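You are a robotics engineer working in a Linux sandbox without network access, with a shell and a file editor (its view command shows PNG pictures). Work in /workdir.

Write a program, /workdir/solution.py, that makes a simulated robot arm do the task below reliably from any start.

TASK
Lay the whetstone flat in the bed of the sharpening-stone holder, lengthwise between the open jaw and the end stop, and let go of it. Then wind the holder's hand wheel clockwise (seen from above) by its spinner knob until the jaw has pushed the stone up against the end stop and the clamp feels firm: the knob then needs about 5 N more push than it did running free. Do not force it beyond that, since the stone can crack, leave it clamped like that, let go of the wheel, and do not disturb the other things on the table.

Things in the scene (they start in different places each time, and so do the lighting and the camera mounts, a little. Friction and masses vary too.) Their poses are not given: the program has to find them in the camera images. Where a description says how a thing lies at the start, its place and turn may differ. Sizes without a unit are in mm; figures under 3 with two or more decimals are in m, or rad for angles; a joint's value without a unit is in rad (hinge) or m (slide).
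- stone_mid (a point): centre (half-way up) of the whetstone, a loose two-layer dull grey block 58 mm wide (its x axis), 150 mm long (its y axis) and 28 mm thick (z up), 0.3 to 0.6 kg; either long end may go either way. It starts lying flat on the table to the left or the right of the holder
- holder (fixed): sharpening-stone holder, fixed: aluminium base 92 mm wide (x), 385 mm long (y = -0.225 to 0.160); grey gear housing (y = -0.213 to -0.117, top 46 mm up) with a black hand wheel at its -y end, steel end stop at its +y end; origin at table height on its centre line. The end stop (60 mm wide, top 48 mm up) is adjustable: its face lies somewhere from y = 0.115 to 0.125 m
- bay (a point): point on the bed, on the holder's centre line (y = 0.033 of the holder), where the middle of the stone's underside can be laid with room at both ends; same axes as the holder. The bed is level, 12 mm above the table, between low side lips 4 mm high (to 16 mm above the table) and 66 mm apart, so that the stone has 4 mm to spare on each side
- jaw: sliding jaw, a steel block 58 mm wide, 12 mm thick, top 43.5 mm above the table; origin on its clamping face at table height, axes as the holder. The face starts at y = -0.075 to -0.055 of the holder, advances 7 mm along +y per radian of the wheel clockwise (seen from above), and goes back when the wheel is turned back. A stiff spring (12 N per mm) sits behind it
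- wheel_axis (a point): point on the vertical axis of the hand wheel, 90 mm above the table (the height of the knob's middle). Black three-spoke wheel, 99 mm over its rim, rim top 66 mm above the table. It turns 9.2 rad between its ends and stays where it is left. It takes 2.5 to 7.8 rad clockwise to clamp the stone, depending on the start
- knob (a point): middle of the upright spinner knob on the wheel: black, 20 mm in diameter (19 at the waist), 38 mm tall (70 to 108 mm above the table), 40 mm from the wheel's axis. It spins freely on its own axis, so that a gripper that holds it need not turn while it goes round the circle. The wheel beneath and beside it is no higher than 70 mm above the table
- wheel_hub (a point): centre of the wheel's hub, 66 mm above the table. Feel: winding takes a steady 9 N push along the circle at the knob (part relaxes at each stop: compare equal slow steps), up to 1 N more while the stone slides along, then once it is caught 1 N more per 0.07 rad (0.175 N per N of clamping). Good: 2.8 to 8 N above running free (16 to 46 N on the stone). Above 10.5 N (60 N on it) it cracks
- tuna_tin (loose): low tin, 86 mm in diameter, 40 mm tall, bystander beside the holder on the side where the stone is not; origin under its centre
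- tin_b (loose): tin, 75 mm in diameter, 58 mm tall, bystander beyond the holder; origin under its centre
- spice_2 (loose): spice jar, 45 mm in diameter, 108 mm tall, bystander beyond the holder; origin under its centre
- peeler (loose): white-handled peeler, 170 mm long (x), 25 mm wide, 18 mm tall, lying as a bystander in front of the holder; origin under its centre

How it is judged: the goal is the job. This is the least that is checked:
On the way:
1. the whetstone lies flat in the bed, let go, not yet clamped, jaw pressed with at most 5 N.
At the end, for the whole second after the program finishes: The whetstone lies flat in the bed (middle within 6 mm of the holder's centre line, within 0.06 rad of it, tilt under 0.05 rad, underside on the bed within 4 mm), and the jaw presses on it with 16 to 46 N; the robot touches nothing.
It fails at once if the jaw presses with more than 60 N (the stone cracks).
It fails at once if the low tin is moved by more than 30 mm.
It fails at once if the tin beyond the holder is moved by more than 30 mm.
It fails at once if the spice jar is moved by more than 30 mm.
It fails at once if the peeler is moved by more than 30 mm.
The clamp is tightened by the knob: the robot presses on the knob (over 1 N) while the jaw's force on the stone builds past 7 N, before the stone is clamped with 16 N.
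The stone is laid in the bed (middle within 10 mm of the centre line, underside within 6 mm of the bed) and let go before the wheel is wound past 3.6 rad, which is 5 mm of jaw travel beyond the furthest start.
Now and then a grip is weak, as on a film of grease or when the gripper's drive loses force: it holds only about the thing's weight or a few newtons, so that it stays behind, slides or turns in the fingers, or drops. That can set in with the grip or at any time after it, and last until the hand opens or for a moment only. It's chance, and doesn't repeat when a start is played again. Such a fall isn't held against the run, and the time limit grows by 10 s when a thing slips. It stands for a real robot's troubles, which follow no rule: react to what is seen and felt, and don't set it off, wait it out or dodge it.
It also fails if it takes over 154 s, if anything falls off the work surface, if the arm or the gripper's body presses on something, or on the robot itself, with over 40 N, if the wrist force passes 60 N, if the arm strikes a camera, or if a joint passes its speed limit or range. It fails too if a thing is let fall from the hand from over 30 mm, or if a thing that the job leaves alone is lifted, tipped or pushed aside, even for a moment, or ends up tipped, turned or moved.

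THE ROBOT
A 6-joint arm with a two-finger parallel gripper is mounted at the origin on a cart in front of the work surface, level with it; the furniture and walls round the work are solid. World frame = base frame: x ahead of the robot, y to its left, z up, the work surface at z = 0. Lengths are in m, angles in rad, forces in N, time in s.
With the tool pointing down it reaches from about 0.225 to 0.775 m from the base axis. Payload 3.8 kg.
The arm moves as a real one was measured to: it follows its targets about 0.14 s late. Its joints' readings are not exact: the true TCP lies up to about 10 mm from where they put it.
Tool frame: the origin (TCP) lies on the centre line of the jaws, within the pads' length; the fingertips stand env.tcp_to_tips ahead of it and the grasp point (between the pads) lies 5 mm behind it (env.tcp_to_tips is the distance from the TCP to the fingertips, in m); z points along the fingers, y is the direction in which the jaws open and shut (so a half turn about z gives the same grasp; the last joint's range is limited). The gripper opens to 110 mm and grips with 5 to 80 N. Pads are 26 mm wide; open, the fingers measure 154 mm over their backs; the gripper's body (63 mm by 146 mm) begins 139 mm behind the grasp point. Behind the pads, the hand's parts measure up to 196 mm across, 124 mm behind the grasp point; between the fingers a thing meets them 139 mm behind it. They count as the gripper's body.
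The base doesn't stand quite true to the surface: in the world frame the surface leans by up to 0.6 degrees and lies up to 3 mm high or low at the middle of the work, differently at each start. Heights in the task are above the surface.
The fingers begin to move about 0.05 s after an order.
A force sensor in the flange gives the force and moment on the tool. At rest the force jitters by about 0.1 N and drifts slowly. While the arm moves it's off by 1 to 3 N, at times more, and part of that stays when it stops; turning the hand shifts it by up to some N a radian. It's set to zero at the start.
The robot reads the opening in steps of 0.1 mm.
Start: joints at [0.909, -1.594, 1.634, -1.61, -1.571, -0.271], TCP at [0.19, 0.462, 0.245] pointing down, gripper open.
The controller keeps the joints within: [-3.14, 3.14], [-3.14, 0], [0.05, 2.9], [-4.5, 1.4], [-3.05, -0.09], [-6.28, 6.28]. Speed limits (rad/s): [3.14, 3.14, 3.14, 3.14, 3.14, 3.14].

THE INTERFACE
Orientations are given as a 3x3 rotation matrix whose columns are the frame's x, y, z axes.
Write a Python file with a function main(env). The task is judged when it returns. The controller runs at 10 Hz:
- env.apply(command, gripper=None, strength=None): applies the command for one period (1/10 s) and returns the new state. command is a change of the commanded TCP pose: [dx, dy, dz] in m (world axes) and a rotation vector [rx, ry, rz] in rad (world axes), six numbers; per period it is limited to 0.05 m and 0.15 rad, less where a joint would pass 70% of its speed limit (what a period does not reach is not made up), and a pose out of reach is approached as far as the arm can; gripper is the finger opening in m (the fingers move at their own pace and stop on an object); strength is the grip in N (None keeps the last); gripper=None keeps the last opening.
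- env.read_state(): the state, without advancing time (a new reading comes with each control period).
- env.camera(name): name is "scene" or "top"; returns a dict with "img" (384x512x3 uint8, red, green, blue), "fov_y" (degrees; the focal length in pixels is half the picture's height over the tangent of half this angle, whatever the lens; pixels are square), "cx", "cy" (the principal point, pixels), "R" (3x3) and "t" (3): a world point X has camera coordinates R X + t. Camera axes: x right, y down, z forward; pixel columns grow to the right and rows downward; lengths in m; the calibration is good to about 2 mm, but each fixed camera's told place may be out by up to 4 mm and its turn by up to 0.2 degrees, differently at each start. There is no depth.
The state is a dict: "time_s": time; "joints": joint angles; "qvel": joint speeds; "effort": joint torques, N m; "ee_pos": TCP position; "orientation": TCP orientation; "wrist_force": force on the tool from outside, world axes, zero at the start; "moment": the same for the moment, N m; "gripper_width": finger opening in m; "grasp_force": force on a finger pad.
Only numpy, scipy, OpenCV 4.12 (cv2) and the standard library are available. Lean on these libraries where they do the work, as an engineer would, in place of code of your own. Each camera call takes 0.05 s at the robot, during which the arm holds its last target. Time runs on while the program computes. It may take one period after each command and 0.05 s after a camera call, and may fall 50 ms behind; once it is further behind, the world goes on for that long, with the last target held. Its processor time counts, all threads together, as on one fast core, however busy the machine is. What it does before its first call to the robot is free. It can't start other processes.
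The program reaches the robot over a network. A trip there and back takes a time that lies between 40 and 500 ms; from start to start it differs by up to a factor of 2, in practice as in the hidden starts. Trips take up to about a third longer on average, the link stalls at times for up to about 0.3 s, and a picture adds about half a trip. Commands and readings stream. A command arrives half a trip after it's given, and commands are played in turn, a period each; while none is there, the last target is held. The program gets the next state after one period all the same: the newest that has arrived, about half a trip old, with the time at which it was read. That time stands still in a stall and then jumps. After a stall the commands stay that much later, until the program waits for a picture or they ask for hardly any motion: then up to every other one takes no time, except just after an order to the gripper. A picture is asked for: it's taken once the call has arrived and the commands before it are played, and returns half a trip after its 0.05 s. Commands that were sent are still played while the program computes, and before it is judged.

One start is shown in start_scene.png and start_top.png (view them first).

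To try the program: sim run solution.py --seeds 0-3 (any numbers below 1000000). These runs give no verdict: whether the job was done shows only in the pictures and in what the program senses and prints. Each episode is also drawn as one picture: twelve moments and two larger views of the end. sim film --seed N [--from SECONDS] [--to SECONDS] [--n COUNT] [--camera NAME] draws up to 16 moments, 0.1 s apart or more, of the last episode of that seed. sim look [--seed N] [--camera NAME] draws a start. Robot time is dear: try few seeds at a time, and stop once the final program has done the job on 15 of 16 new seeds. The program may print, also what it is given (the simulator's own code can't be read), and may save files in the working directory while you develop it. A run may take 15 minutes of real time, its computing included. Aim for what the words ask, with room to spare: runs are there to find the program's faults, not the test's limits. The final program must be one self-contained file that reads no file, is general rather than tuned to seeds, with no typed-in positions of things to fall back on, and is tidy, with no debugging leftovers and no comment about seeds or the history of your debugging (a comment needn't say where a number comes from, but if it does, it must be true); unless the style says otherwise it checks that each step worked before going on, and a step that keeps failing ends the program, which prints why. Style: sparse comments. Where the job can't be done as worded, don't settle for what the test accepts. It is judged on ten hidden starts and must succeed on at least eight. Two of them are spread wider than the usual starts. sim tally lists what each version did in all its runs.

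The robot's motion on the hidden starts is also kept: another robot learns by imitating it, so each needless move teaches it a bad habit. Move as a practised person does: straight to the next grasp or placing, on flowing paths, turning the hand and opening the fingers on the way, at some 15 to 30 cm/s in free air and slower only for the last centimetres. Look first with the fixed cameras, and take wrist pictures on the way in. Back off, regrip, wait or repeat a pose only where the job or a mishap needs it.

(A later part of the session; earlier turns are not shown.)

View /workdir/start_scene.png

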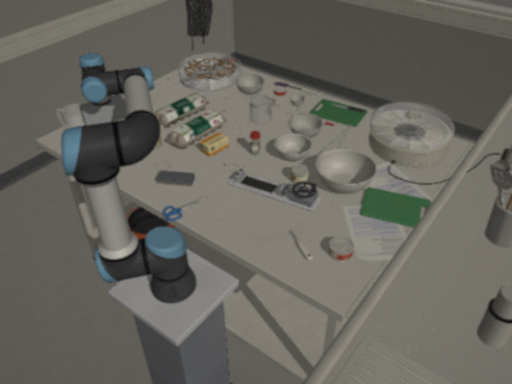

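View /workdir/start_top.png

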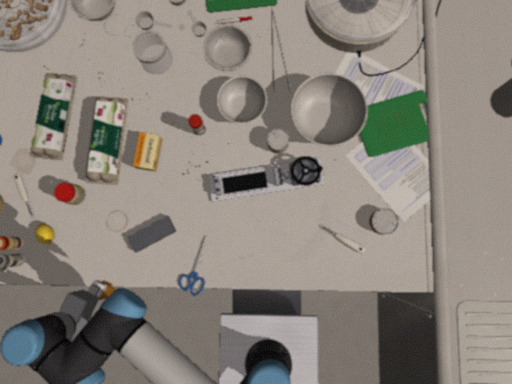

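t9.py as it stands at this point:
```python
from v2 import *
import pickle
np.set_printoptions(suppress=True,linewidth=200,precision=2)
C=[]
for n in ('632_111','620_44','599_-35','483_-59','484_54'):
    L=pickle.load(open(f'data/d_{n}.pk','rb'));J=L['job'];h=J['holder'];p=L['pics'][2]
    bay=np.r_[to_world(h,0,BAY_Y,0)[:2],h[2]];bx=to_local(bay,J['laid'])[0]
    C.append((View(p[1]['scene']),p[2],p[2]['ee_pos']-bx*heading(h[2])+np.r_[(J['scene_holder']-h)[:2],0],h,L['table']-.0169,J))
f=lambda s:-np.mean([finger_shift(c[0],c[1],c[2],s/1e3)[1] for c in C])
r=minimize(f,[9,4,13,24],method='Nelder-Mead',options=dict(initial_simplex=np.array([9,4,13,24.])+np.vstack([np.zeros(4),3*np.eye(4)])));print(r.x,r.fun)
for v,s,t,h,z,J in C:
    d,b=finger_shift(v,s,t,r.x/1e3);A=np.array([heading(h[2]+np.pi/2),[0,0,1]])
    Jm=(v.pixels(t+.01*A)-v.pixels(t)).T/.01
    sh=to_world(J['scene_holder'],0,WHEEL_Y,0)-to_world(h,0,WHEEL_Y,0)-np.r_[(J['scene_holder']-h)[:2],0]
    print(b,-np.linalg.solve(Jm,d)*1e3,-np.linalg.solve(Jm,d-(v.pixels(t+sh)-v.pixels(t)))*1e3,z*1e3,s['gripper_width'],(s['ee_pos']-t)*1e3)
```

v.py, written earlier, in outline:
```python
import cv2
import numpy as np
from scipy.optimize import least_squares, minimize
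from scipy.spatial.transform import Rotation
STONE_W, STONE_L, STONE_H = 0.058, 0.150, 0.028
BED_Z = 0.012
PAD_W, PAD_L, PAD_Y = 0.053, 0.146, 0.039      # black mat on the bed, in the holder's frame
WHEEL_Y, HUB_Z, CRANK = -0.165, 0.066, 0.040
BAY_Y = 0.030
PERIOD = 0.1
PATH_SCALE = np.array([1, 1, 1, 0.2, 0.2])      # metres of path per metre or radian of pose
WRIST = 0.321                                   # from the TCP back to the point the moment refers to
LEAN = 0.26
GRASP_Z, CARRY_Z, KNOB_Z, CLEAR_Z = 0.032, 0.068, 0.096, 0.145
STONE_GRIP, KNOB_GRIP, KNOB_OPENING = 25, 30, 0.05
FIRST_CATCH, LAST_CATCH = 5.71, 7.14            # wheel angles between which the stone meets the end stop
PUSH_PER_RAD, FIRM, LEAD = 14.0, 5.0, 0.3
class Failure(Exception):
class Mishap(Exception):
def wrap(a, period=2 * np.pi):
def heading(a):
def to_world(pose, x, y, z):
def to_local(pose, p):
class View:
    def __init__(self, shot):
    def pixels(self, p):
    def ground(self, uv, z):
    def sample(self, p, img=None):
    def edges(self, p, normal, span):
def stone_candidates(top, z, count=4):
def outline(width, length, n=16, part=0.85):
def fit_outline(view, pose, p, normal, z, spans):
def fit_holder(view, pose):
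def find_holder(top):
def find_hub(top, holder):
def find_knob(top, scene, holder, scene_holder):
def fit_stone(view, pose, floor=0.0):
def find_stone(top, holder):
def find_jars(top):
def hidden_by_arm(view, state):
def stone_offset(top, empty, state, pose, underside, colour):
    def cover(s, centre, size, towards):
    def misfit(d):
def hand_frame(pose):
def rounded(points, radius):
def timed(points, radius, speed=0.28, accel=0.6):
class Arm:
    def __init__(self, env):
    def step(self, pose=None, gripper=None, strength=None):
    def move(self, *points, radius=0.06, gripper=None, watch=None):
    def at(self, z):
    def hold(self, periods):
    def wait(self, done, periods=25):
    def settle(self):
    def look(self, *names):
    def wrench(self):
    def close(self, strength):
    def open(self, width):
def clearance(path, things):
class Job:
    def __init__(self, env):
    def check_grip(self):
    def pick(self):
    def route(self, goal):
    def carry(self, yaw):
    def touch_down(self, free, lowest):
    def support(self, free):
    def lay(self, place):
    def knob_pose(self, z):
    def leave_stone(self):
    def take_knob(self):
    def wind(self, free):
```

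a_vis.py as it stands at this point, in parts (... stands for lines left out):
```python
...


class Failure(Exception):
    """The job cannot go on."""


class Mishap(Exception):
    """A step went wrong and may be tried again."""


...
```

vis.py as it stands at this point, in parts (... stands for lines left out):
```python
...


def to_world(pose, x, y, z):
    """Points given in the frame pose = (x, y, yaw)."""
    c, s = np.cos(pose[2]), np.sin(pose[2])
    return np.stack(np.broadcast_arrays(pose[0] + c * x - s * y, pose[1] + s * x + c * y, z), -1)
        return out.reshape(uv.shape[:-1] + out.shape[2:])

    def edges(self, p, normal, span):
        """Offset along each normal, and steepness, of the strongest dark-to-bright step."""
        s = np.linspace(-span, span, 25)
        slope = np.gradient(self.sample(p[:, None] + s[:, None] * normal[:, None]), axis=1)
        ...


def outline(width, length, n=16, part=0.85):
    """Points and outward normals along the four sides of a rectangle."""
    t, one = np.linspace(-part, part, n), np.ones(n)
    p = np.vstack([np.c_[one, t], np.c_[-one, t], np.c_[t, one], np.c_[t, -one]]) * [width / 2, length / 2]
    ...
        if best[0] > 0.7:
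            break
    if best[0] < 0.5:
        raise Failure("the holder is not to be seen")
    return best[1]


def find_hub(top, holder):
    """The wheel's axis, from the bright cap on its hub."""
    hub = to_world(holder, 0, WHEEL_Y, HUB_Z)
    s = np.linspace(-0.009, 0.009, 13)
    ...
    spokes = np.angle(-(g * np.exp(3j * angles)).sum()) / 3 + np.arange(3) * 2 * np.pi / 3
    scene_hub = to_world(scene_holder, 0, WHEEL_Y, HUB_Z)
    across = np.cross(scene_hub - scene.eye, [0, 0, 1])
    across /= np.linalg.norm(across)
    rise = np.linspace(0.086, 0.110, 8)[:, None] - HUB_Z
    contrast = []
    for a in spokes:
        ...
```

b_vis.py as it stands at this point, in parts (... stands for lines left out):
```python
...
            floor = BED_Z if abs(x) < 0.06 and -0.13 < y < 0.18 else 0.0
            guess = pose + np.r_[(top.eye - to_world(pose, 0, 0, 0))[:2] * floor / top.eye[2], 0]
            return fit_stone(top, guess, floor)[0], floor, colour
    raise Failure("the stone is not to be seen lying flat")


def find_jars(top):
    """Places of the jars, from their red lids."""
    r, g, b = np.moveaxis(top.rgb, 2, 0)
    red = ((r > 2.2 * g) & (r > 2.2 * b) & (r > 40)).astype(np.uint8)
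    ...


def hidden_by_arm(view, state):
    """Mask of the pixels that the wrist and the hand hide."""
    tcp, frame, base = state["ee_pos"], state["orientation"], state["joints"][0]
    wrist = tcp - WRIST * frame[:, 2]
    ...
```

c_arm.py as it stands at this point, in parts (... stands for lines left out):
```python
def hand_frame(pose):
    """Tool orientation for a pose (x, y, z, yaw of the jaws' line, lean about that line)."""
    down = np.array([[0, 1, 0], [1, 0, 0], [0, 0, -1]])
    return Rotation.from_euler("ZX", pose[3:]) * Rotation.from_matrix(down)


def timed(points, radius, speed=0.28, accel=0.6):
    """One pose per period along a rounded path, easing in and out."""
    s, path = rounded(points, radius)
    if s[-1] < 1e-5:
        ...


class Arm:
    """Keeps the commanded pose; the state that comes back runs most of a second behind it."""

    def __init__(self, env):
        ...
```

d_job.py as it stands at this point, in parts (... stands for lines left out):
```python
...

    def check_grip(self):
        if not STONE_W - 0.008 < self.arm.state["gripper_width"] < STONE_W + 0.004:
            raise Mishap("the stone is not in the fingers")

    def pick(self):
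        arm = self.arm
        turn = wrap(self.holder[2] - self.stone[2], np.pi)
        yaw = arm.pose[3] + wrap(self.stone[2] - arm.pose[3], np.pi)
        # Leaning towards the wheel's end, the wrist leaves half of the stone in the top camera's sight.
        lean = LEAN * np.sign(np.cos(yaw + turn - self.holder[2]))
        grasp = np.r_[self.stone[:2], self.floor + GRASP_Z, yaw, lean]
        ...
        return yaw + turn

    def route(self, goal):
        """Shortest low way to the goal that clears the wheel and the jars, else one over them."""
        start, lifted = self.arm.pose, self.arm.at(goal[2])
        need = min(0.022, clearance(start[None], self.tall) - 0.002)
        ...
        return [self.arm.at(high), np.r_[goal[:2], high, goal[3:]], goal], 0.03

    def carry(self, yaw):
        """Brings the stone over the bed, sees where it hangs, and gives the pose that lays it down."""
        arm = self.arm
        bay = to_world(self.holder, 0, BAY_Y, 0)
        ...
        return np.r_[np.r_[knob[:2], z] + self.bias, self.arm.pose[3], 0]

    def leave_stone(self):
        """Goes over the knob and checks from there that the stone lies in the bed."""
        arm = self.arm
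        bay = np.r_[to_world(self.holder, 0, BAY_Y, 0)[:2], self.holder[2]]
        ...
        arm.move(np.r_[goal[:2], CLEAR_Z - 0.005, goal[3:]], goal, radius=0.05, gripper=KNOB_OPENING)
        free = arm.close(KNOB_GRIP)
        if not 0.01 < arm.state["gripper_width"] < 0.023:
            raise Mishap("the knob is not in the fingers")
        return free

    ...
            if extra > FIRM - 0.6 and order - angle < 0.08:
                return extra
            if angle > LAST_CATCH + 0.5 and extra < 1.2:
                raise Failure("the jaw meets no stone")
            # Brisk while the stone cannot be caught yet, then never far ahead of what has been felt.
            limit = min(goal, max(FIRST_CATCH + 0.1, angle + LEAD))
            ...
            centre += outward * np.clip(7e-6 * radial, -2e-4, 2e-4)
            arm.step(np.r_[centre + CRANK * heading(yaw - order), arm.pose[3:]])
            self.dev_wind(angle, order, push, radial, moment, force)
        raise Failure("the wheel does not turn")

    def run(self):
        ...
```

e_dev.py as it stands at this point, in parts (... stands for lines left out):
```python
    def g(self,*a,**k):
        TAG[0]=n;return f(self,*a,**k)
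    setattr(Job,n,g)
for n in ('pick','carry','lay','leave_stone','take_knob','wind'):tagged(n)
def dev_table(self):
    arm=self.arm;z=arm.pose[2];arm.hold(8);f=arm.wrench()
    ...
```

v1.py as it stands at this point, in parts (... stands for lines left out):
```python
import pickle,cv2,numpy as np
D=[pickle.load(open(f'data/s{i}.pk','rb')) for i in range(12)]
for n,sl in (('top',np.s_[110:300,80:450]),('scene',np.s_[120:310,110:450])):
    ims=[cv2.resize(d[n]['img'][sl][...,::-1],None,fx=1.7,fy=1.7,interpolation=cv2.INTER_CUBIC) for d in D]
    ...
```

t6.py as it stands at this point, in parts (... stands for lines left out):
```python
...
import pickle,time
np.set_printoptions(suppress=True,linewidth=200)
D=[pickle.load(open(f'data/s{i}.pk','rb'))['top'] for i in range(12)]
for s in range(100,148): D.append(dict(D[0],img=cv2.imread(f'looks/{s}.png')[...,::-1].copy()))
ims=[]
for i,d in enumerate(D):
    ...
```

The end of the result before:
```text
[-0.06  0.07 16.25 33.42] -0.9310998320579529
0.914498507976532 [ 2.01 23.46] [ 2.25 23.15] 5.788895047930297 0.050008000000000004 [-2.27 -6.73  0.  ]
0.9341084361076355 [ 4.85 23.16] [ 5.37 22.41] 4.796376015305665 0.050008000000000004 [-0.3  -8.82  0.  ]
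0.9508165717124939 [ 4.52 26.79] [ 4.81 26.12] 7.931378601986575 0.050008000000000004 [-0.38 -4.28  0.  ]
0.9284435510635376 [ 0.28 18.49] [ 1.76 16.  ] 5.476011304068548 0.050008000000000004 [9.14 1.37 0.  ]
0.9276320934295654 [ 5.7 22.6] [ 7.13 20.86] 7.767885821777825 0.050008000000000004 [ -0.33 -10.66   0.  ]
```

```bash
cd /workdir; cat >> t9.py <<'E'
print()
def ev(s):
    o=[]
    for v,st,t,h,z,J in C:
        d,b=finger_shift(v,st,t,s/1e3);A=np.array([heading(h[2]+np.pi/2),[0,0,1]])
        Jm=(v.pixels(t+.01*A)-v.pixels(t)).T/.01
        o.append(np.r_[b,-np.linalg.solve(Jm,d)*1e3,z*1e3])
    return np.array(o)
def f(s):
    o=ev(s);return -o[:,0].mean()+.003*(o[:,2]-o[:,3]).mean()**2
for x0 in ([6,4,14,28],[8,6,13,32]):
    r=minimize(f,x0,method='Nelder-Mead',options=dict(initial_simplex=np.array(x0)+np.vstack([np.zeros(4),3*np.eye(4)])));print(r.x,r.fun);print(ev(r.x))
E
python3 t9.py | tail -13
```

```text

[11.2   0.4   5.85 48.24] -0.9350381457985356
[[ 0.93  2.65  7.29  5.79]
 [ 0.94  4.91  5.07  4.8 ]
 [ 0.94  3.02 10.72  7.93]
 [ 0.91  0.16  2.25  5.48]
 [ 0.95  6.54  6.69  7.77]]
[10.72  0.4   6.04 49.1 ] -0.9349674785316899
[[ 0.93  2.65  7.29  5.79]
 [ 0.94  4.91  5.07  4.8 ]
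 [ 0.94  3.02 10.72  7.93]
 [ 0.91  0.16  2.25  5.48]
 [ 0.95  6.54  6.69  7.77]]
```

```bash
cd /workdir; cat > t10.py <<'E'
from v import *
import pickle
np.set_printoptions(suppress=True,linewidth=200,precision=1)
A=[];b=[]
def E(p):
    a=np.arctan2(p[1],p[0]);return np.c_[heading(a),heading(a+np.pi/2)]
for n,off,ky in (('632_111',(-4.3,-7.3),2.65),('620_44',(-7.3,-2.6),4.9),('599_-35',(-5.8,-2.5),3.),('483_-59',(-7.4,4.3),.2),('484_54',(-6.8,7.2),6.5)):
    L=pickle.load(open(f'data/d_{n}.pk','rb'));J=L['job'];h=J['holder'];bay=to_world(h,0,.03,0);s=J['stone']
    sy=h[2]-wrap(h[2]-s[2],np.pi)
    A+=[-heading(h[2])@E(bay),-heading(h[2]+np.pi/2)@E(bay)+heading(sy+np.pi/2)@E(s),heading(h[2]+np.pi/2)@E(J['hub'])];b+=[*off,ky]
x=np.linalg.lstsq(np.array(A),b,rcond=None)[0];print(x,(A@x-b).reshape(-1,3))
E
python3 t10.py
```

```text
[6.7 3.2] [[-1.2 -2.9  0.5]
 [ 1.1  0.8 -2.8]
 [-1.2 -0.8 -2.7]
 [ 0.7 -3.3  0.2]
 [ 1.7 -6.1 -3.5]]
```

```bash
cd /workdir; cat > solution.py <<'E'
"""Lays a whetstone in its holder and clamps it by winding the hand wheel."""
import cv2
import numpy as np
from scipy.optimize import least_squares, minimize
from scipy.spatial.transform import Rotation

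cv2.setNumThreads(1)

STONE_W, STONE_L, STONE_H = 0.058, 0.150, 0.028
BED_Z, BAY_Y = 0.012, 0.031                     # holder's frame
MAT_W, MAT_L, MAT_Y = 0.053, 0.146, 0.0395      # the black mat on the bed
WHEEL_Y, HUB_Z, CRANK = -0.165, 0.066, 0.040

# Wheel angles, clockwise from the jaw's rear end, where the knob points along the holder's x.
LAST_START, FIRST_CATCH, LAST_CATCH = 2.86, 5.71, 7.14
PUSH_PER_RAD, FIRM = 14.0, 5.2

PERIOD = 0.1
PATH_SCALE = np.array([1, 1, 1, 0.2, 0.2])      # length of path per unit of x, y, z, yaw and lean
READING_ERROR = (0.0063, 0.004, 0.0065)         # this arm's reading less its true TCP: outward, leftward, up
WRIST = 0.321                                   # from the TCP back to the point the moment refers to
LEAN = 0.26
GRASP_Z, CARRY_Z, KNOB_Z, CLEAR_Z = 0.028, 0.066, 0.096, 0.14
STONE_GRIP, KNOB_GRIP, KNOB_OPENING = 20, 22, 0.05
TRIES = 4


class Failure(Exception):
    """The job cannot go on."""


class Mishap(Exception):
    """A step went wrong and may be tried again."""


def wrap(a, period=2 * np.pi):
    return (a + period / 2) % period - period / 2


def heading(a):
    a = np.asarray(a, float)
    return np.stack([np.cos(a), np.sin(a), 0 * a], -1)


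def to_world(pose, x, y, z):
    """Points given in the frame pose = (x, y, yaw)."""
    c, s = np.cos(pose[2]), np.sin(pose[2])
    return np.stack(np.broadcast_arrays(pose[0] + c * x - s * y, pose[1] + s * x + c * y, z), -1)


def to_local(pose, p):
    c, s = np.cos(pose[2]), np.sin(pose[2])
    dx, dy = p[0] - pose[0], p[1] - pose[1]
    return np.array([c * dx + s * dy, c * dy - s * dx])


# ---------------------------------------------------------------- seeing

class View:
    def __init__(self, shot):
        self.R, self.t = np.asarray(shot["R"]), np.asarray(shot["t"])
        self.rgb = shot["img"].astype(np.float32)
        self.grey = self.rgb.mean(2)
        self.f = self.grey.shape[0] / 2 / np.tan(np.radians(shot["fov_y"]) / 2)
        self.c = np.array([shot["cx"], shot["cy"]])
        self.eye = -self.R.T @ self.t

    def pixels(self, p):
        q = p @ self.R.T + self.t
        return q[..., :2] / q[..., 2:] * self.f + self.c

    def point(self, uv, z):
        ray = np.r_[(uv - self.c) / self.f, 1] @ self.R
        return self.eye + ray * (z - self.eye[2]) / ray[2]

    def sample(self, p, img=None):
        uv = self.pixels(p).astype(np.float32)
        out = cv2.remap(self.grey if img is None else img, uv.reshape(-1, uv.shape[-2], 2), None,
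                        cv2.INTER_CUBIC, borderMode=cv2.BORDER_REPLICATE)
        return np.maximum(out, 0).reshape(uv.shape[:-1] + out.shape[2:])

    def edges(self, p, normal, span):
        """Offset along each normal, and steepness, of the strongest dark-to-bright step."""
        s = np.linspace(-span, span, 25)
        slope = np.gradient(self.sample(p[:, None] + s[:, None] * normal[:, None]), axis=1)
        w = np.maximum(slope - 0.6 * slope.max(1, keepdims=True), 1e-9)
        w *= abs(s - s[slope.argmax(1)][:, None]) < 0.005
        return w @ s / w.sum(1), slope.max(1)


def outline(width, length, n=16):
    """Points and outward normals along the four sides of a rectangle."""
    t, one = np.linspace(-0.85, 0.85, n), np.ones(n)
    p = np.vstack([np.c_[one, t], np.c_[-one, t], np.c_[t, one], np.c_[t, -one]]) * [width / 2, length / 2]
    return p, np.repeat([[1., 0], [-1, 0], [0, 1], [0, -1]], n, 0)


def fit_outline(view, pose, p, normal, z):
    """Slides the outline of a dark thing onto the picture's edges; also gives the share of points that fit."""
    pose = np.array(pose, float)
    for span in (0.012, 0.007, 0.005):
        n = to_world((0, 0, pose[2]), *normal.T, 0)
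        offset, steep = view.edges(to_world(pose, *p.T, z), n, span)
        weight = np.clip(steep / max(np.median(steep), 1e-6), 0, 1)
        jac = np.c_[n[:, :2], p[:, 0] * normal[:, 1] - p[:, 1] * normal[:, 0]]
        step = least_squares(lambda d: weight * (jac @ d - offset), np.zeros(3), lambda d: weight[:, None] * jac,
                             loss="cauchy", f_scale=0.0012, x_scale=[1, 1, 10]).x
        pose += step
    return pose, np.mean(abs(jac @ step - offset) < 0.0025)


def fit_holder(view, pose):
    p, normal = outline(MAT_W, MAT_L, 24)
    ring = heading(np.linspace(0, 2 * np.pi, 40, endpoint=False))[:, :2]
    z = np.r_[np.full(len(p), BED_Z), np.full(len(ring), 0.061)]
    p = np.vstack([p + [0, MAT_Y], ring * 0.049 + [0, WHEEL_Y]])
    return fit_outline(view, pose, p, np.vstack([normal, ring]), z)


def find_holder(top):
    """Pose of the holder: a black mat with a black wheel in line with it."""
    step = 0.003
    xs, ys = np.arange(0.25, 0.85, step), np.arange(-0.5, 0.5, step)
    plan = top.sample(to_world((0, 0, 0), xs[:, None], ys, BED_Z))
    rim = 0.043 * heading(np.linspace(0, 2 * np.pi, 24, endpoint=False))
    table, best_share, best = np.median(plan), 0.55, None
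    for level in (0.3, 0.45, 0.6, 0.2, 0.12):
        dark = cv2.morphologyEx((plan < level * table).astype(np.uint8), cv2.MORPH_OPEN, np.ones((7, 7)))
        for contour in cv2.findContours(dark, cv2.RETR_LIST, cv2.CHAIN_APPROX_SIMPLE)[0]:
            (j, i), (a, b), angle = cv2.minAreaRect(contour)
            if abs(max(a, b) * step - MAT_L) > 0.04 or abs(min(a, b) * step - MAT_W) > 0.015:
                continue
            for flip in (0, np.pi):
                yaw = wrap(flip - np.radians(angle if a > b else angle + 90))
                pose = np.r_[to_world((xs[0] + i * step, ys[0] + j * step, yaw), 0, -MAT_Y, 0)[:2], yaw]
                if np.median(top.sample(to_world(pose, 0, WHEEL_Y, 0.06) + rim)) < 0.8 * table:
                    pose, share = fit_holder(top, fit_holder(top, pose)[0])
                    if share > best_share:
                        best_share, best = share, pose
        if best_share > 0.8:
            break
    if best is None:
        raise Failure("the holder is not to be seen")
    return best


def find_hub(top, holder):
    """The wheel's axis, from the bright cap on its hub."""
    hub = to_world(holder, 0, WHEEL_Y, HUB_Z)
    s = np.linspace(-0.009, 0.009, 13)
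    for _ in range(2):
        grid = to_world((hub[0], hub[1], 0), s[:, None], s, HUB_Z)
        g = top.sample(grid) * (np.hypot(s[:, None], s) <= 0.009)
        w = np.maximum(g - 0.6 * g.max(), 1e-9)
        hub = np.tensordot(w, grid, 2) / w.sum()
    return hub


def find_wheel_angles(top, scene, hub, scene_hub, yaw, low, high):
    """Angles of the spokes from about low to high, the one that most clearly carries the knob first."""
    around = np.linspace(0, 2 * np.pi, 180, endpoint=False)
    g = top.sample(hub - [0, 0, 0.006] + heading(yaw - around)[:, None] * np.linspace(0.017, 0.031, 6)[:, None])
    g = np.log(g + 10).mean(1)
    g = np.maximum(np.minimum(np.roll(g, 12), np.roll(g, -12)) - g, 0)
    third = 2 * np.pi / 3
    spoke = np.angle(g @ np.exp(3j * around)) / 3
    middle = (low + high) / 2
    spokes = middle + wrap(spoke - middle, third) + third * np.array([0, -1, 1])
    across = np.cross(scene_hub - scene.eye, [0, 0, 1])
    across *= np.linspace(-0.02, 0.02, 11)[:, None, None] / np.linalg.norm(across) * np.ones(3)[0] if False else 1 / np.linalg.norm(across)

    def post_contrast(angle):
        post = scene_hub + CRANK * heading(yaw - angle) + np.linspace(0.02, 0.044, 8)[:, None] * [0, 0, 1]
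        row = np.log(scene.sample(post + np.linspace(-0.02, 0.02, 11)[:, None, None] * across) + 10).mean(1)
        return max(min(row[k - 4], row[k + 4]) - row[k - 1:k + 2].mean() for k in (4, 5, 6))

    likely = [a for a in spokes if abs(a - middle) <= max((high - low) / 2 + 0.15, third / 2)]
    return sorted(likely, key=post_contrast, reverse=True)


def stone_candidates(top, count=4):
    """Poses and scores of plain, grey, stone-sized rectangles with brighter surroundings, best first."""
    step = 0.004
    xs, ys = np.arange(0.22, 0.8, step), np.arange(-0.62, 0.66, step)
    rgb = np.log(top.sample(to_world((0, 0, 0), xs[:, None], ys, STONE_H), top.rgb) + 15)
    plan = rgb.mean(2)
    tint = rgb - plan[..., None]
    tint = cv2.blur(np.linalg.norm(tint - np.median(tint[::4, ::4], (0, 1)), axis=2), (9, 9))
    half_w, half_l = round(STONE_W / step / 2), round(STONE_L / step / 2)
    corners = np.array([[0, 0], [len(ys), 0], [0, len(xs)], [len(ys), len(xs)]])
    best, best_yaw = np.full(plan.shape, -9, np.float32), np.zeros(plan.shape, np.float32)
    for yaw in np.arange(0, np.pi, np.pi / 30):
        turn = np.array([[np.cos(yaw), -np.sin(yaw)], [np.sin(yaw), np.cos(yaw)]])
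        box = corners @ turn.T
        warp = np.c_[turn, -box.min(0)]
        g = cv2.warpAffine(plan, warp, tuple(np.ptp(box, axis=0).astype(int)), borderMode=cv2.BORDER_REPLICATE)
        across, along = cv2.Sobel(g, -1, 0, 1, scale=0.25), cv2.Sobel(g, -1, 1, 0, scale=0.25)
        score = -8 * cv2.blur(cv2.min(abs(across) + abs(along), 0.25), (2 * half_l - 5, 2 * half_w - 5))
        for slope, slant, band, shift, axis, weight in ((across, abs(along), (2 * half_l - 3, 1), half_w, 0, 6),
                                                        (along, abs(across), (1, 2 * half_w - 3), half_l, 1, 4)):
            for sign in (1, -1):
                edge = cv2.blur(np.clip(sign * slope - slant, 0, 0.15), band)
                score += weight * cv2.max(np.roll(edge, -sign * shift, axis), np.roll(edge, -sign * (shift + 1), axis))
        score = cv2.warpAffine(score, warp, plan.shape[::-1], flags=cv2.WARP_INVERSE_MAP | cv2.INTER_LINEAR)
        best_yaw[score > best] = yaw
        best = np.maximum(best, score)
    best -= 5 * np.maximum(tint - 0.2, 0)
    for _ in range(count):
        i, j = np.unravel_index(best.argmax(), best.shape)
        yield np.array([xs[i], ys[j], best_yaw[i, j]]), float(best[i, j])
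        cv2.circle(best, (int(j), int(i)), 12, -9, -1)


def find_stone(top, empty, holder):
    """Pose of the stone, the height of what it lies on, and its grey level."""
    p, normal = outline(STONE_W, STONE_L)
    for pose, score in stone_candidates(top):
        face = to_world(pose, *(0.6 * p.T), STONE_H)
        grey = np.percentile(top.sample(face), 75)
        x, y = to_local(holder, pose)
        on_holder = abs(x) < 0.06 and -0.13 < y < 0.18
        if score < 1.3 or (on_holder and grey < 1.3 * np.percentile(empty.sample(face), 30) + 5):
            continue
        floor = BED_Z if on_holder else 0.0
        pose[:2] = top.point(top.pixels(to_world(pose, 0, 0, STONE_H)), floor + STONE_H)[:2]
        # A side that faces the camera shows its lower edge, the others their upper one.
        facing = ((to_local(pose, top.eye) - p) * normal).sum(1) > 0
        return fit_outline(top, pose, p, normal, floor + np.where(facing, 0, STONE_H))[0], floor, grey
    raise Failure("the stone is not to be seen lying flat")


def find_jars(top):
    """Places of the jars, from their red lids."""
    r, g, b = cv2.split(top.rgb)
    _, _, stats, centres = cv2.connectedComponentsWithStats(((r > 2 * g) & (r > 2 * b) & (r > 40)).astype(np.uint8))
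    return [top.point(c, 0.108) for c, area in zip(centres[1:], stats[1:, cv2.CC_STAT_AREA]) if area > 60]


def hidden_by_arm(view, state):
    """Mask of the pixels that the wrist and the hand hide."""
    tcp, frame = state["ee_pos"], state["orientation"]
    wrist = tcp - WRIST * frame[:, 2]
    left = heading(state["joints"][0] + np.pi / 2)
    inward = np.cross(left, frame[:, 2])
    knuckle = wrist + 0.1 * inward / np.linalg.norm(inward)
    mask = np.zeros(view.grey.shape, np.uint8)
    for a, b in ((tcp - 0.23 * frame[:, 2], wrist), (wrist, knuckle), (knuckle + 0.02 * left, knuckle - 0.15 * left)):
        ends = np.rint(view.pixels(np.array([a, b]))).astype(int)
        cv2.line(mask, ends[0], ends[1], 1, int(0.085 * view.f / np.linalg.norm(a - view.eye)))
    for thick, across, near, far in ((0.036, 0.09, -0.125, -0.23), (0.016, 0.055, 0.015, -0.125)):
        box = np.array([[x, y, z] for x in (-thick, thick) for y in (-across, across) for z in (near, far)])
        cv2.fillConvexPoly(mask, cv2.convexHull(np.rint(view.pixels(tcp + box @ frame.T)).astype(np.int32)), 1)
    return mask.astype(np.float32)


def stone_offset(top, empty, state, pose, underside, grey):
    """Offset (across, along) of the stone from pose, found by painting it into the picture of the empty
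    holder; None if that explains the picture no better than no stone does."""
    xs, ys = np.arange(-0.062, 0.063, 0.002), np.arange(-0.104, 0.105, 0.002)
    grid = to_world(pose, xs[:, None], ys, underside + STONE_H)
    visible = top.sample(grid, hidden_by_arm(top, state)) < 0.05
    seen, behind = np.log(top.sample(grid) + 15), empty.sample(grid)
    eye, sink = to_local(pose, top.eye), STONE_H / (top.eye[2] - underside)

    def cover(s, centre, size, towards):
        face = centre + np.array([-size, size]) / 2
        foot = face + (towards - face) * sink
        return [((np.tanh((s - a) / 0.0033) - np.tanh((s - b) / 0.0033)) / 2).astype(np.float32)
                for a, b in (face, (min(face[0], foot[0]), max(face[1], foot[1])))]

    def misfit(d):
        (face_x, body_x), (face_y, body_y) = cover(xs, d[0], STONE_W, eye[0]), cover(ys, d[1], STONE_L, eye[1])
        face, body = face_x[:, None] * face_y, body_x[:, None] * body_y
        error = seen - np.log(behind * (1 - body) + np.float32(grey) * (0.55 * body + 0.45 * face) + 15)
        slope = cv2.Sobel(error, -1, 1, 0, scale=0.25) ** 2 + cv2.Sobel(error, -1, 0, 1, scale=0.25) ** 2
        # A shadow can make a pixel darker than painted, but not brighter.
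        level = np.where(error > 0, 0.5, 0.1) * error ** 2 / (error ** 2 + 0.15 ** 2)
        return float((np.log1p(slope / 0.08 ** 2) + level)[visible].sum())

    def cost(d):
        return misfit(d) + 0.5e6 * (d @ d)

    steps = np.arange(-0.021, 0.022, 0.003)
    start = min((np.array([x, y]) for x in steps for y in steps), key=cost)
    fit = minimize(cost, start, method="Nelder-Mead",
                   options={"initial_simplex": start + [[0, 0], [0.002, 0], [0, 0.002]], "xatol": 1e-4, "fatol": 1})
    return fit.x if misfit((1, 1)) - fit.fun > 200 else None


# ---------------------------------------------------------------- moving

def hand_frame(pose):
    """Tool orientation for a pose (x, y, z, yaw of the jaws' line, lean about that line)."""
    return Rotation.from_euler("ZX", pose[3:]) * Rotation.from_matrix([[0, 1, 0], [1, 0, 0], [0, 0, -1]])


def reading_error(p):
    return to_world((0, 0, np.arctan2(p[1], p[0])), *READING_ERROR)


def rounded(points, radius):
    """Evenly spaced poses along a polyline whose corners are cut by parabolas, and their distances."""
    points = np.array(points) * PATH_SCALE
    radii = np.broadcast_to(radius, max(len(points) - 2, 1))
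    line, t = [points[0]], np.linspace(0, 1, 40)[:, None]
    for k in range(1, len(points) - 1):
        ends = []
        for j in (k - 1, k + 1):
            leg = points[j] - points[k]
            share = 0.9 if j in (0, len(points) - 1) else 0.5
            ends.append(points[k] + leg * min(share, radii[k - 1] / (np.linalg.norm(leg) + 1e-9)))
        line.extend((1 - t) ** 2 * ends[0] + 2 * t * (1 - t) * points[k] + t ** 2 * ends[1])
    line = np.array(line + [points[-1]])
    along = np.r_[0, np.cumsum(np.linalg.norm(np.diff(line, axis=0), axis=1))]
    s = np.linspace(0, along[-1], 120)
    return np.column_stack([np.interp(s, along, c) for c in line.T]) / PATH_SCALE, s


def timed(points, radius, end_speed, speed=0.28, accel=0.6):
    """One pose per period along a rounded path, easing in and out."""
    path, s = rounded(points, radius)
    if s[-1] < 1e-5:
        return []
    bend = np.linalg.norm(np.gradient(np.gradient(path * PATH_SCALE, s, axis=0), s, axis=0), axis=1)
    v = np.minimum(speed, np.sqrt(1.5 * accel / (bend + 1e-6)))
    v[0] = 0.0
    v = np.sqrt(np.minimum((v ** 2 + 2 * accel * abs(s[:, None] - s)).min(1), end_speed ** 2 + accel * (s[-1] - s)))
    t = np.r_[0, np.cumsum(2 * np.diff(s) / (v[1:] + v[:-1]))]
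    ticks = np.linspace(0, t[-1], int(np.ceil(t[-1] / PERIOD)) + 1)[1:]
    return np.column_stack([np.interp(ticks, t, c) for c in path.T])


def clearance(path, things):
    """Least gap between round things and the stone, with the fingers on it, along a path."""
    gap = 1.0
    for centre, radius in things:
        x, y = abs(to_local((path[:, 0], path[:, 1], path[:, 3]), centre))
        for half_x, half_y in ((STONE_W / 2, STONE_L / 2), (0.052, 0.03)):
            gap = min(gap, np.hypot(np.maximum(x - half_x, 0), np.maximum(y - half_y, 0)).min() - radius)
    return gap


class Arm:
    """Keeps the commanded pose; the state that comes back runs most of a second behind it."""

    def __init__(self, env):
        self.env = env
        self.state = env.read_state()
        jaws = self.state["orientation"][:, 1]
        self.pose = np.r_[self.tcp, np.arctan2(jaws[1], jaws[0]), 0]

    @property
    def tcp(self):
        p = self.state["ee_pos"]
        return p - reading_error(p - reading_error(p))

    @property
    def width(self):
        return self.state["gripper_width"]

    @property
    def wrench(self):
        return np.r_[self.state["wrist_force"], self.state["moment"]]

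    def at(self, z):
        return np.r_[self.pose[:2], z, self.pose[3:]]

    def step(self, pose=None, gripper=None, strength=None):
        pose = self.pose if pose is None else np.array(pose, float)
        shift = pose[:3] + reading_error(pose) - self.pose[:3] - reading_error(self.pose)
        turn = (hand_frame(pose) * hand_frame(self.pose).inv()).as_rotvec()
        self.state = self.env.apply(np.r_[shift, turn], gripper, strength)
        self.pose = pose

    def move(self, *points, radius=0.06, end_speed=0.0, gripper=None, watch=None):
        for k, pose in enumerate(timed([self.pose, *points], radius, end_speed)):
            self.step(pose, gripper(pose) if callable(gripper) else None if k else gripper)
            if watch:
                watch()

    def hold(self, periods):
        for _ in range(periods):
            self.step()

    def settle(self):
        for _ in range(14):
            if np.linalg.norm(self.tcp - self.pose[:3]) < 0.001:
                break
            self.step()

    def look(self, *names):
        views = [View(self.env.camera(name)) for name in names]
        self.state = self.env.read_state()
        return views

    def open(self, width):
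        self.step(gripper=width)
        self.hold(1)

    def close(self, strength):
        """Shuts the fingers; gives the wrench from just before they set off."""
        self.hold(1)
        self.step(gripper=0.0, strength=strength)
        widest, free = self.width, self.wrench
        for _ in range(25):
            width, time = self.width, self.state["time_s"]
            self.step()
            widest = max(widest, self.width)
            if self.width > widest - 0.002:
                free = self.wrench
            elif self.state["grasp_force"] > 0.9 * strength or (
                    abs(self.width - width) < 0.0003 and self.state["time_s"] > time + 0.05):
                break
        return free

    def feel(self, direction, distance, free, watch):
        """Creeps along a direction, never far ahead of what has been felt; True if something bears."""
        end = self.pose[:3] @ direction + distance
        for _ in range(150):
            watch()
            resistance = -(self.wrench - free)[:3] @ direction
            if resistance > 9:
                return True
            lead, left = (self.pose[:3] - self.tcp) @ direction, end - self.pose[:3] @ direction
            if left < 1e-6 and lead < 0.001:
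                return False
            stride = min(np.clip((0.0032 - 0.0001 * resistance - lead) / 2, 0.00005, 0.0005), left)
            self.step(self.pose + np.r_[stride * direction, 0, 0])
        return False


# ---------------------------------------------------------------- the job

class Job:
    def __init__(self, env):
        self.arm = Arm(env)
        self.empty, scene = self.arm.look("top", "scene")
        self.holder = find_holder(self.empty)
        self.yaw = self.holder[2]
        self.bay = np.r_[to_world(self.holder, 0, BAY_Y, 0)[:2], self.yaw]
        self.hub = find_hub(self.empty, self.holder)
        self.scene_hub = to_world(fit_holder(scene, self.holder)[0], 0, WHEEL_Y, HUB_Z)
        self.stone, self.floor, self.grey = find_stone(self.empty, self.empty, self.holder)
        self.tall = [(self.hub, 0.06)] + [(p, 0.025) for p in find_jars(self.empty)]
        self.angle, *self.other_angles = find_wheel_angles(self.empty, scene, self.hub, self.scene_hub,
                                                           self.yaw, 0, LAST_START)
        self.hang = GRASP_Z                     # height of the TCP over the held stone's underside
        self.bias = np.zeros(3)                 # where the arm must go less where the top camera sees it
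        self.free_push = []
        self.slip_range = None

    def check_grip(self):
        if not STONE_W - 0.012 < self.arm.width < STONE_W + 0.008:
            raise Mishap("the stone is not in the fingers")

    def pick(self):
        """Grips the stone; gives the hand's yaw that lines it up with the holder."""
        arm = self.arm
        turn = wrap(self.yaw - self.stone[2], np.pi)
        yaw = arm.pose[3] + wrap(self.stone[2] - arm.pose[3], np.pi)
        # Leaning towards the wheel's end, the wrist leaves half of the stone in the top camera's sight.
        lean = LEAN * np.sign(np.cos(yaw + turn - self.yaw))
        grasp = np.r_[self.stone[:2], self.floor + GRASP_Z, yaw, lean]
        rest = arm.wrench
        arm.move(np.r_[grasp[:2], CLEAR_Z + 0.02, grasp[3:]], grasp, radius=0.09, gripper=0.088)
        pressed = (arm.close(STONE_GRIP) - rest)[2] > 8
        if pressed or arm.state["grasp_force"] < STONE_GRIP / 2:
            print("regripping:", "the fingertips press on something" if pressed else "the grip feels weak")
            arm.open(0.088)
            arm.move(arm.at(arm.pose[2] + (0.01 if pressed else 0)))
            arm.settle()
            arm.close(STONE_GRIP)
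        self.check_grip()
        self.hang = arm.pose[2] - self.floor
        return yaw + turn

    def route(self, goal):
        """Shortest low way to the goal that clears the wheel and the jars, else one over them."""
        start, lifted = self.arm.pose, self.arm.at(goal[2])
        need = min(0.02, clearance(np.array([start, goal]), self.tall) - 0.002)
        vias = to_world(self.holder, np.arange(-0.2, -0.03, 0.04)[:, None], np.arange(-0.24, 0.25, 0.06), 0)
        vias = vias.reshape(-1, 3)[:, :2]
        vias = vias[np.linalg.norm(vias, axis=1) > 0.3]
        first, second = np.linalg.norm(vias - start[:2], axis=1), np.linalg.norm(vias - goal[:2], axis=1)
        routes = [([lifted, goal], 0.04)]
        for k in np.argsort(first + second):
            via = np.r_[vias[k], (lifted + (goal - lifted) * first[k] / (first[k] + second[k]))[2:]]
            routes.append(([lifted, via, goal], (0.04, 0.12)))
        for points, radius in routes:
            if clearance(rounded([start, *points], radius)[0], self.tall) >= need:
                return points, radius
        high = self.hang + CLEAR_Z
        return [self.arm.at(high), np.r_[goal[:2], high, goal[3:]], goal], 0.03

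    def carry(self, yaw):
        """Brings the stone over the bed, sees where it hangs, and gives the pose that lays it down."""
        arm = self.arm
        points, radius = self.route(np.r_[self.bay[:2], self.hang + CARRY_Z, yaw, arm.pose[4]])
        arm.move(*points, radius=radius, watch=self.check_grip)
        arm.hold(2)
        top, = arm.look("top")
        self.check_grip()
        offset = stone_offset(top, self.empty, arm.state, self.bay, CARRY_Z, self.grey)
        if offset is None:
            print("the stone is unclear from above: laying it by feel")
            offset = np.zeros(2)
        print(f"the stone hangs {offset[0] * 1e3:.1f} mm across and {offset[1] * 1e3:.1f} mm along from the bay")
        return np.r_[to_world(self.bay, *-np.clip(offset, -0.013, 0.013), self.hang + BED_Z), arm.pose[3:]]

    def lip_side(self, free):
        """+1 or -1 if the stone is borne under one of its long edges, else 0."""
        force, moment = np.split(self.arm.wrench - free, 2)
        lever = WRIST * self.arm.state["orientation"][:, 2] - [0, 0, self.hang] - 0.007 * heading(self.yaw)
        moment = moment - np.cross(lever, force)
        across = np.array([-moment[1], moment[0], 0]) @ heading(self.yaw) / max(force[2], 5)
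        return np.sign(across) if abs(across) > 0.018 else 0

    def lay(self, place):
        arm, down = self.arm, np.array([0, 0, -1.])
        free = arm.wrench
        arm.move(np.r_[place[:2], arm.pose[2] - 0.01, place[3:]], place + [0, 0, 0.007, 0, 0],
                 end_speed=0.005, watch=self.check_grip)
        between_lips = False
        for _ in range(TRIES):
            if not arm.feel(down, arm.pose[2] - place[2] + 0.02, free, self.check_grip):
                raise Failure("the stone does not come to rest on the bed")
            height = arm.tcp[2]
            if between_lips or height < place[2] + 0.0005 or not self.lip_side(free):
                break
            arm.hold(4)
            away = -self.lip_side(free) * heading(self.yaw)
            if not away.any():
                break
            print("the stone seems to sit on a lip: shifting it")
            arm.move(arm.at(height + 0.0025))
            arm.hold(8)
            between_lips = arm.feel(away, 0.004, free, self.check_grip)
            if between_lips:
                arm.move(arm.pose - np.r_[0.005 * away, 0, 0])
                arm.hold(8)
        else:
            print("the stone still seems to sit on a lip")
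        print(f"it bears {(height - place[2]) * 1e3:.1f} mm above the expected height")
        self.bias = heading(self.yaw) * to_local(self.bay, arm.pose)[0]
        arm.open(0.074)

    def knob_pose(self, z):
        knob = self.hub + CRANK * heading(self.yaw - self.angle) + self.bias
        return np.r_[knob[:2], z, self.arm.pose[3], 0]

    def leave_stone(self):
        """Goes over the knob and checks from there that the stone lies in the bed."""
        arm = self.arm
        arm.move(np.r_[arm.pose[:2], CLEAR_Z, arm.pose[3], 0.6 * arm.pose[4]], self.knob_pose(CLEAR_Z), radius=0.07,
                 gripper=lambda pose: KNOB_OPENING if pose[2] > 0.1 else None)
        top, = arm.look("top")
        offset = stone_offset(top, self.empty, arm.state, self.bay, BED_Z, self.grey)
        if offset is None or abs(offset[0]) > 0.0065 or abs(offset[1]) > 0.012:
            raise Mishap("the stone does not lie in the bed")
        print(f"it lies {offset[0] * 1e3:.1f} mm across and {offset[1] * 1e3:.1f} mm along from the bay")

    def find_stone_again(self):
        arm = self.arm
        aside = np.r_[0.23, np.copysign(0.24, arm.pose[1]), 0.2, arm.pose[3], 0]
        arm.move(arm.at(max(arm.pose[2], CLEAR_Z + 0.02)), aside, radius=0.04, gripper=0.088)
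        top, = arm.look("top")
        self.stone, self.floor, _ = find_stone(top, self.empty, self.holder)

    def load_stone(self):
        for tries_left in reversed(range(TRIES)):
            try:
                self.lay(self.carry(self.pick()))
                return self.leave_stone()
            except Mishap as mishap:
                print(mishap)
                if tries_left:
                    self.find_stone_again()
        raise Failure("the stone could not be laid in the bed")

    def take_knob(self):
        """Grips the knob; gives the wrench of the free hand."""
        arm = self.arm
        goal = self.knob_pose(KNOB_Z)
        arm.move(self.knob_pose(CLEAR_Z), goal, radius=0.025)
        arm.hold(1)
        free = arm.close(KNOB_GRIP)
        if not 0.01 < arm.width < 0.024:
            raise Mishap("the knob is not in the fingers")
        return free

    def wind(self, free):
        """Winds until the knob needs FIRM more push than it did running free."""
        arm = self.arm
        centre = arm.pose[:3] - CRANK * heading(self.yaw - self.angle)
        start = order = angle = self.angle
        width, rate = arm.width, 0.0
        for _ in range(300):
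            p, before = arm.tcp - centre, angle
            angle = order + wrap(self.yaw - np.arctan2(p[1], p[0]) - order)
            # The moment shows the push at the fingertips with far less noise than the force does.
            moment = (arm.wrench - free)[3:]
            force = np.array([-moment[1], moment[0], 0]) / (WRIST + 0.008)
            outward = heading(self.yaw - angle)
            push, radial = force @ np.cross([0, 0, 1], outward), force @ outward
            running = angle > start + 0.15
            extra = push - np.median(self.free_push[-25:]) if len(self.free_push) > 4 else 0.0
            early = angle < FIRST_CATCH - 0.35
            slack = running and angle > before + 0.008 and push < 5.5
            if slack or abs(radial) > 25 or abs(arm.width - width) > 0.005 or (early and extra > FIRM):
                self.slip_range = self.angle - 0.2, order
                raise Mishap(f"the knob slips or sticks at {angle:.2f} rad")
            self.angle = angle
            if running and angle < FIRST_CATCH - 0.15:
                self.free_push.append(push)
            if extra > FIRM - 0.8 and not early:
                print(f"firm at {angle:.2f} rad: {extra:.1f} N above the free-running {push - extra:.1f} N")
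                return
            if angle > LAST_CATCH + 0.7:
                raise Failure("the jaw meets no stone")
            # Brisk while the stone cannot be caught yet, then no further ahead than the push allows.
            lead = min(0.045 + (FIRM - extra) / PUSH_PER_RAD, 0.3 if running else 0.11)
            limit = angle + lead if extra > 1.5 and not early else max(angle + lead, FIRST_CATCH + 0.1)
            pace = np.clip(0.2 * (FIRST_CATCH - order), 0.032, 0.13)
            rate = min(rate + 0.025, pace, max((limit - order) / 2, 0.002))
            order += rate
            centre += outward * np.clip(7e-6 * radial, -2e-4, 2e-4)
            arm.step(np.r_[centre + CRANK * heading(self.yaw - order), arm.pose[3:]])
        raise Failure("the wheel does not turn")

    def find_knob_again(self):
        arm = self.arm
        arm.open(KNOB_OPENING)
        if self.slip_range is None and self.other_angles:
            self.angle = self.other_angles.pop(0)
            return arm.move(arm.at(CLEAR_Z))
        low, high = self.slip_range or (self.angle - 1, self.angle + 1)
        aside = np.r_[self.hub[:2] + [0, -0.11], CLEAR_Z + 0.01, arm.pose[3:]]
        arm.move(arm.at(aside[2]), aside, radius=0.025)
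        top, scene = arm.look("top", "scene")
        self.angle = find_wheel_angles(top, scene, self.hub, self.scene_hub, self.yaw, low, high)[0]

    def clamp(self):
        for tries_left in reversed(range(TRIES + 1)):
            try:
                return self.wind(self.take_knob())
            except Mishap as mishap:
                print(mishap)
                if tries_left:
                    self.find_knob_again()
        raise Failure("the wheel could not be wound")

    def let_go(self):
        arm = self.arm
        arm.hold(2)
        arm.open(KNOB_OPENING)
        arm.move(arm.at(CLEAR_Z + 0.02))
        arm.settle()
        if arm.width < KNOB_OPENING - 0.005:
            raise Failure("the fingers did not open")


def main(env):
    try:
        job = Job(env)
        job.load_stone()
        try:
            job.clamp()
        finally:
            job.let_go()
        print("done: the stone is clamped")
    except Failure as failure:
        print("stopped:", failure)
E
python3 - <<'E'
s=open('solution.py').read()
s=s.replace("    across *= np.linspace(-0.02, 0.02, 11)[:, None, None] / np.linalg.norm(across) * np.ones(3)[0] if False else 1 / np.linalg.norm(across)\n","    across /= np.linalg.norm(across)\n")
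open('solution.py','w').write(s)
E
cat > logtail.py <<'E'

import pickle
L={'pics':[],'log':[]};TAG=['']
_step=Arm.step
def step(self,*a,**k):
    _step(self,*a,**k);L['log'].append((self.pose,self.state,TAG[0]))
def look(self,*names):
    shots=[self.env.camera(n) for n in names];self.state=self.env.read_state()
    L['pics'].append((TAG[0],dict(zip(names,shots)),self.state,self.pose));return [View(s) for s in shots]
Arm.step,Arm.look=step,look
def tagged(n):
    f=getattr(Job,n)
    def g(self,*a,**k):
        TAG[0]=n;L['job']=self;return f(self,*a,**k)
    setattr(Job,n,g)
for n in ('pick','carry','lay','leave_stone','take_knob','wind','let_go','find_knob_again','find_stone_again'):tagged(n)
_main=main
def main(env):
    try:_main(env)
    finally:
        job=L['job'];L['job']={k:v for k,v in vars(job).items() if k not in('arm','empty')}
        n='/workdir/data/r_%d_%d.pk'%(job.holder[0]*1e3,job.holder[1]*1e3);pickle.dump(L,open(n,'wb'));print(n)
E
cat > t11.py <<'E'
from solution import *
import pickle,glob,time
S=[pickle.load(open(f'data/s{i}.pk','rb')) for i in range(12)]+[pickle.load(open(f,'rb'))['pics'][0][1] for f in glob.glob('data/d_*')]
class Env:
    def __init__(s,d):s.d=d
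    def camera(s,n):return s.d[n]
    def read_state(s):return S[0]['state']
for d in S:
    t=time.process_time();j=Job(Env(d));t1=time.process_time()
    yaw=j.stone[2];j.arm.pose=np.r_[j.stone[:2],.028,yaw,.26]
    r=j.route(np.r_[j.bay[:2],.094,yaw+wrap(j.yaw-yaw,np.pi),.26])
    print(round(t1-t,2),round(time.process_time()-t1,2),j.stone.round(3),round(j.angle,2),np.round(j.other_angles,2),len(j.tall),r[1],np.round([p[:2] for p in r[0]],2).tolist())
for s in range(100,148):
    v=View(dict(S[0]['top'],img=cv2.imread(f'looks/{s}.png')[...,::-1].copy()));h=find_holder(v);p=find_stone(v,v,h);print(s,p[0].round(2),p[1],len(find_jars(v)),end=' | ')
E
python3 t11.py
```

```text
0.5 0.03 [ 0.535 -0.441  1.571] 1.81 [] 3 0.03 [[0.53, -0.44], [0.53, 0.01], [0.53, 0.01]]
0.55 0.0 [0.405 0.47  2.783] 2.7 [0.6] 3 0.04 [[0.41, 0.47], [0.54, 0.03]]
0.55 0.03 [ 0.516 -0.391  1.282] 0.29 [2.39] 3 0.03 [[0.52, -0.39], [0.57, 0.13], [0.57, 0.13]]
0.54 0.02 [ 0.51  -0.425  3.067] 1.97 [-0.12] 3 (0.04, 0.12) [[0.51, -0.42], [0.38, -0.13], [0.58, -0.03]]
0.55 0.0 [0.51  0.312 2.642] 0.63 [2.73] 3 0.04 [[0.51, 0.31], [0.64, -0.01]]
0.51 0.03 [ 0.437 -0.279  0.163] 0.05 [2.15] 3 0.03 [[0.44, -0.28], [0.49, 0.15], [0.49, 0.15]]
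0.55 0.02 [ 0.451 -0.244  0.709] 1.23 [] 3 (0.04, 0.12) [[0.45, -0.24], [0.47, 0.06], [0.63, 0.14]]
0.46 0.0 [0.441 0.345 1.364] 1.43 [] 3 0.04 [[0.44, 0.35], [0.64, 0.03]]
0.41 0.01 [ 0.447 -0.339  0.509] 1.26 [] 3 (0.04, 0.12) [[0.45, -0.34], [0.39, 0.06], [0.53, 0.18]]
0.33 0.0 [ 0.476 -0.234  2.854] 0.25 [2.35] 3 (0.04, 0.12) [[0.48, -0.23], [0.49, -0.12], [0.59, -0.01]]
0.35 0.0 [0.419 0.372 2.344] 1.91 [] 3 0.04 [[0.42, 0.37], [0.67, 0.1]]
0.32 0.0 [0.501 0.296 2.545] 0.36 [2.45] 3 0.04 [[0.5, 0.3], [0.49, -0.05]]
0.33 0.0 [0.441 0.345 1.364] 1.43 [] 3 0.04 [[0.44, 0.35], [0.64, 0.03]]
0.32 0.0 [0.413 0.348 1.733] 1.06 [] 3 0.04 [[0.41, 0.35], [0.48, -0.03]]
0.33 0.01 [ 0.442 -0.315  3.072] 1.3 [] 4 (0.04, 0.12) [[0.44, -0.32], [0.45, -0.11], [0.6, -0.0]]
0.33 0.01 [ 0.451 -0.244  0.709] 1.23 [] 3 (0.04, 0.12) [[0.45, -0.24], [0.47, 0.06], [0.63, 0.14]]
0.34 0.01 [ 0.618 -0.302  2.817] 0.39 [2.49] 3 0.03 [[0.62, -0.3], [0.62, 0.08], [0.62, 0.08]]
0.32 0.01 [ 0.471 -0.478  1.737] 1.86 [] 3 0.03 [[0.47, -0.48], [0.49, 0.08], [0.49, 0.08]]
100 [ 0.39 -0.25  1.76] 0.0 2 | 101 [ 0.47 -0.36  1.12] 0.0 2 | 102 [0.58 0.28 1.65] 0.0 2 | 103 [0.53 0.33 2.52] 0.0 2 | 104 [ 0.52 -0.35  0.75] 0.0 2 | 105 [0.54 0.4  0.83] 0.0 2 | 106 [ 0.61 -0.26  2.81] 0.0 2 | 107 [ 0.48 -0.27  1.04] 0.0 2 | 108 [0.44 0.35 1.19] 0.0 2 | 109 [ 0.39 -0.27  0.37] 0.0 2 | 110 [ 0.39 -0.37  0.21] 0.0 2 | 111 [ 0.45 -0.32  3.1 ] 0.0 3 | 112 [ 0.45 -0.32  2.82] 0.0 2 | 113 [0.43 0.32 0.99] 0.0 2 | 114 [0.43 0.47 2.01] 0.0 2 | 115 [0.43 0.36 1.39] 0.0 2 | 116 [0.48 0.34 0.72] 0.0 2 | 117 [ 0.56 -0.28  1.25] 0.0 2 | 118 [0.48 0.52 0.22] 0.0 2 | 119 [ 0.57 -0.23  2.44] 0.0 2 | 120 [ 0.41 -0.38  2.99] 0.0 2 | 121 [ 0.46 -0.23  0.74] 0.0 2 | 122 [0.51 0.38 0.61] 0.0 2 | 123 [0.44 0.44 2.89] 0.0 2 | 124 [ 0.56 -0.36  0.83] 0.0 2 | 125 [ 0.51 -0.36  0.64] 0.0 2 | 126 [ 0.55 -0.31  2.95] 0.0 2 | 127 [ 0.54 -0.26  1.04] 0.0 2 | 128 [0.43 0.37 1.76] 0.0 2 | 129 [0.63 0.29 2.71] 0.0 2 | 130 [ 0.58 -0.26  2.33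] 0.0 2 | 131 [ 0.41 -0.29  2.62] 0.0 2 | 132 [0.46 0.38 1.59] 0.0 2 | 133 [0.46 0.34 0.19] 0.0 2 | 134 [0.52 0.29 1.14] 0.0 2 | 135 [0.45 0.38 2.57] 0.0 2 | 136 [0.45 0.43 0.01] 0.0 2 | 137 [ 0.44 -0.42  0.08] 0.0 2 | 138 [ 0.47 -0.28  0.87] 0.0 2 | 139 [0.49 0.41 0.85] 0.0 2 | 140 [ 0.49 -0.33  2.4 ] 0.0 2 | 141 [ 0.46 -0.44  1.74] 0.0 2 | 142 [ 0.38 -0.22  2.95] 0.0 2 | 143 [0.58 0.31 2.26] 0.0 2 | 144 [ 0.42 -0.3   2.95] 0.0 2 | 145 [ 0.57 -0.23  2.22] 0.0 2 | 146 [0.5  0.27 0.88] 0.0 2 | 147 [ 0.52 -0.39  0.54] 0.0 2 |
```

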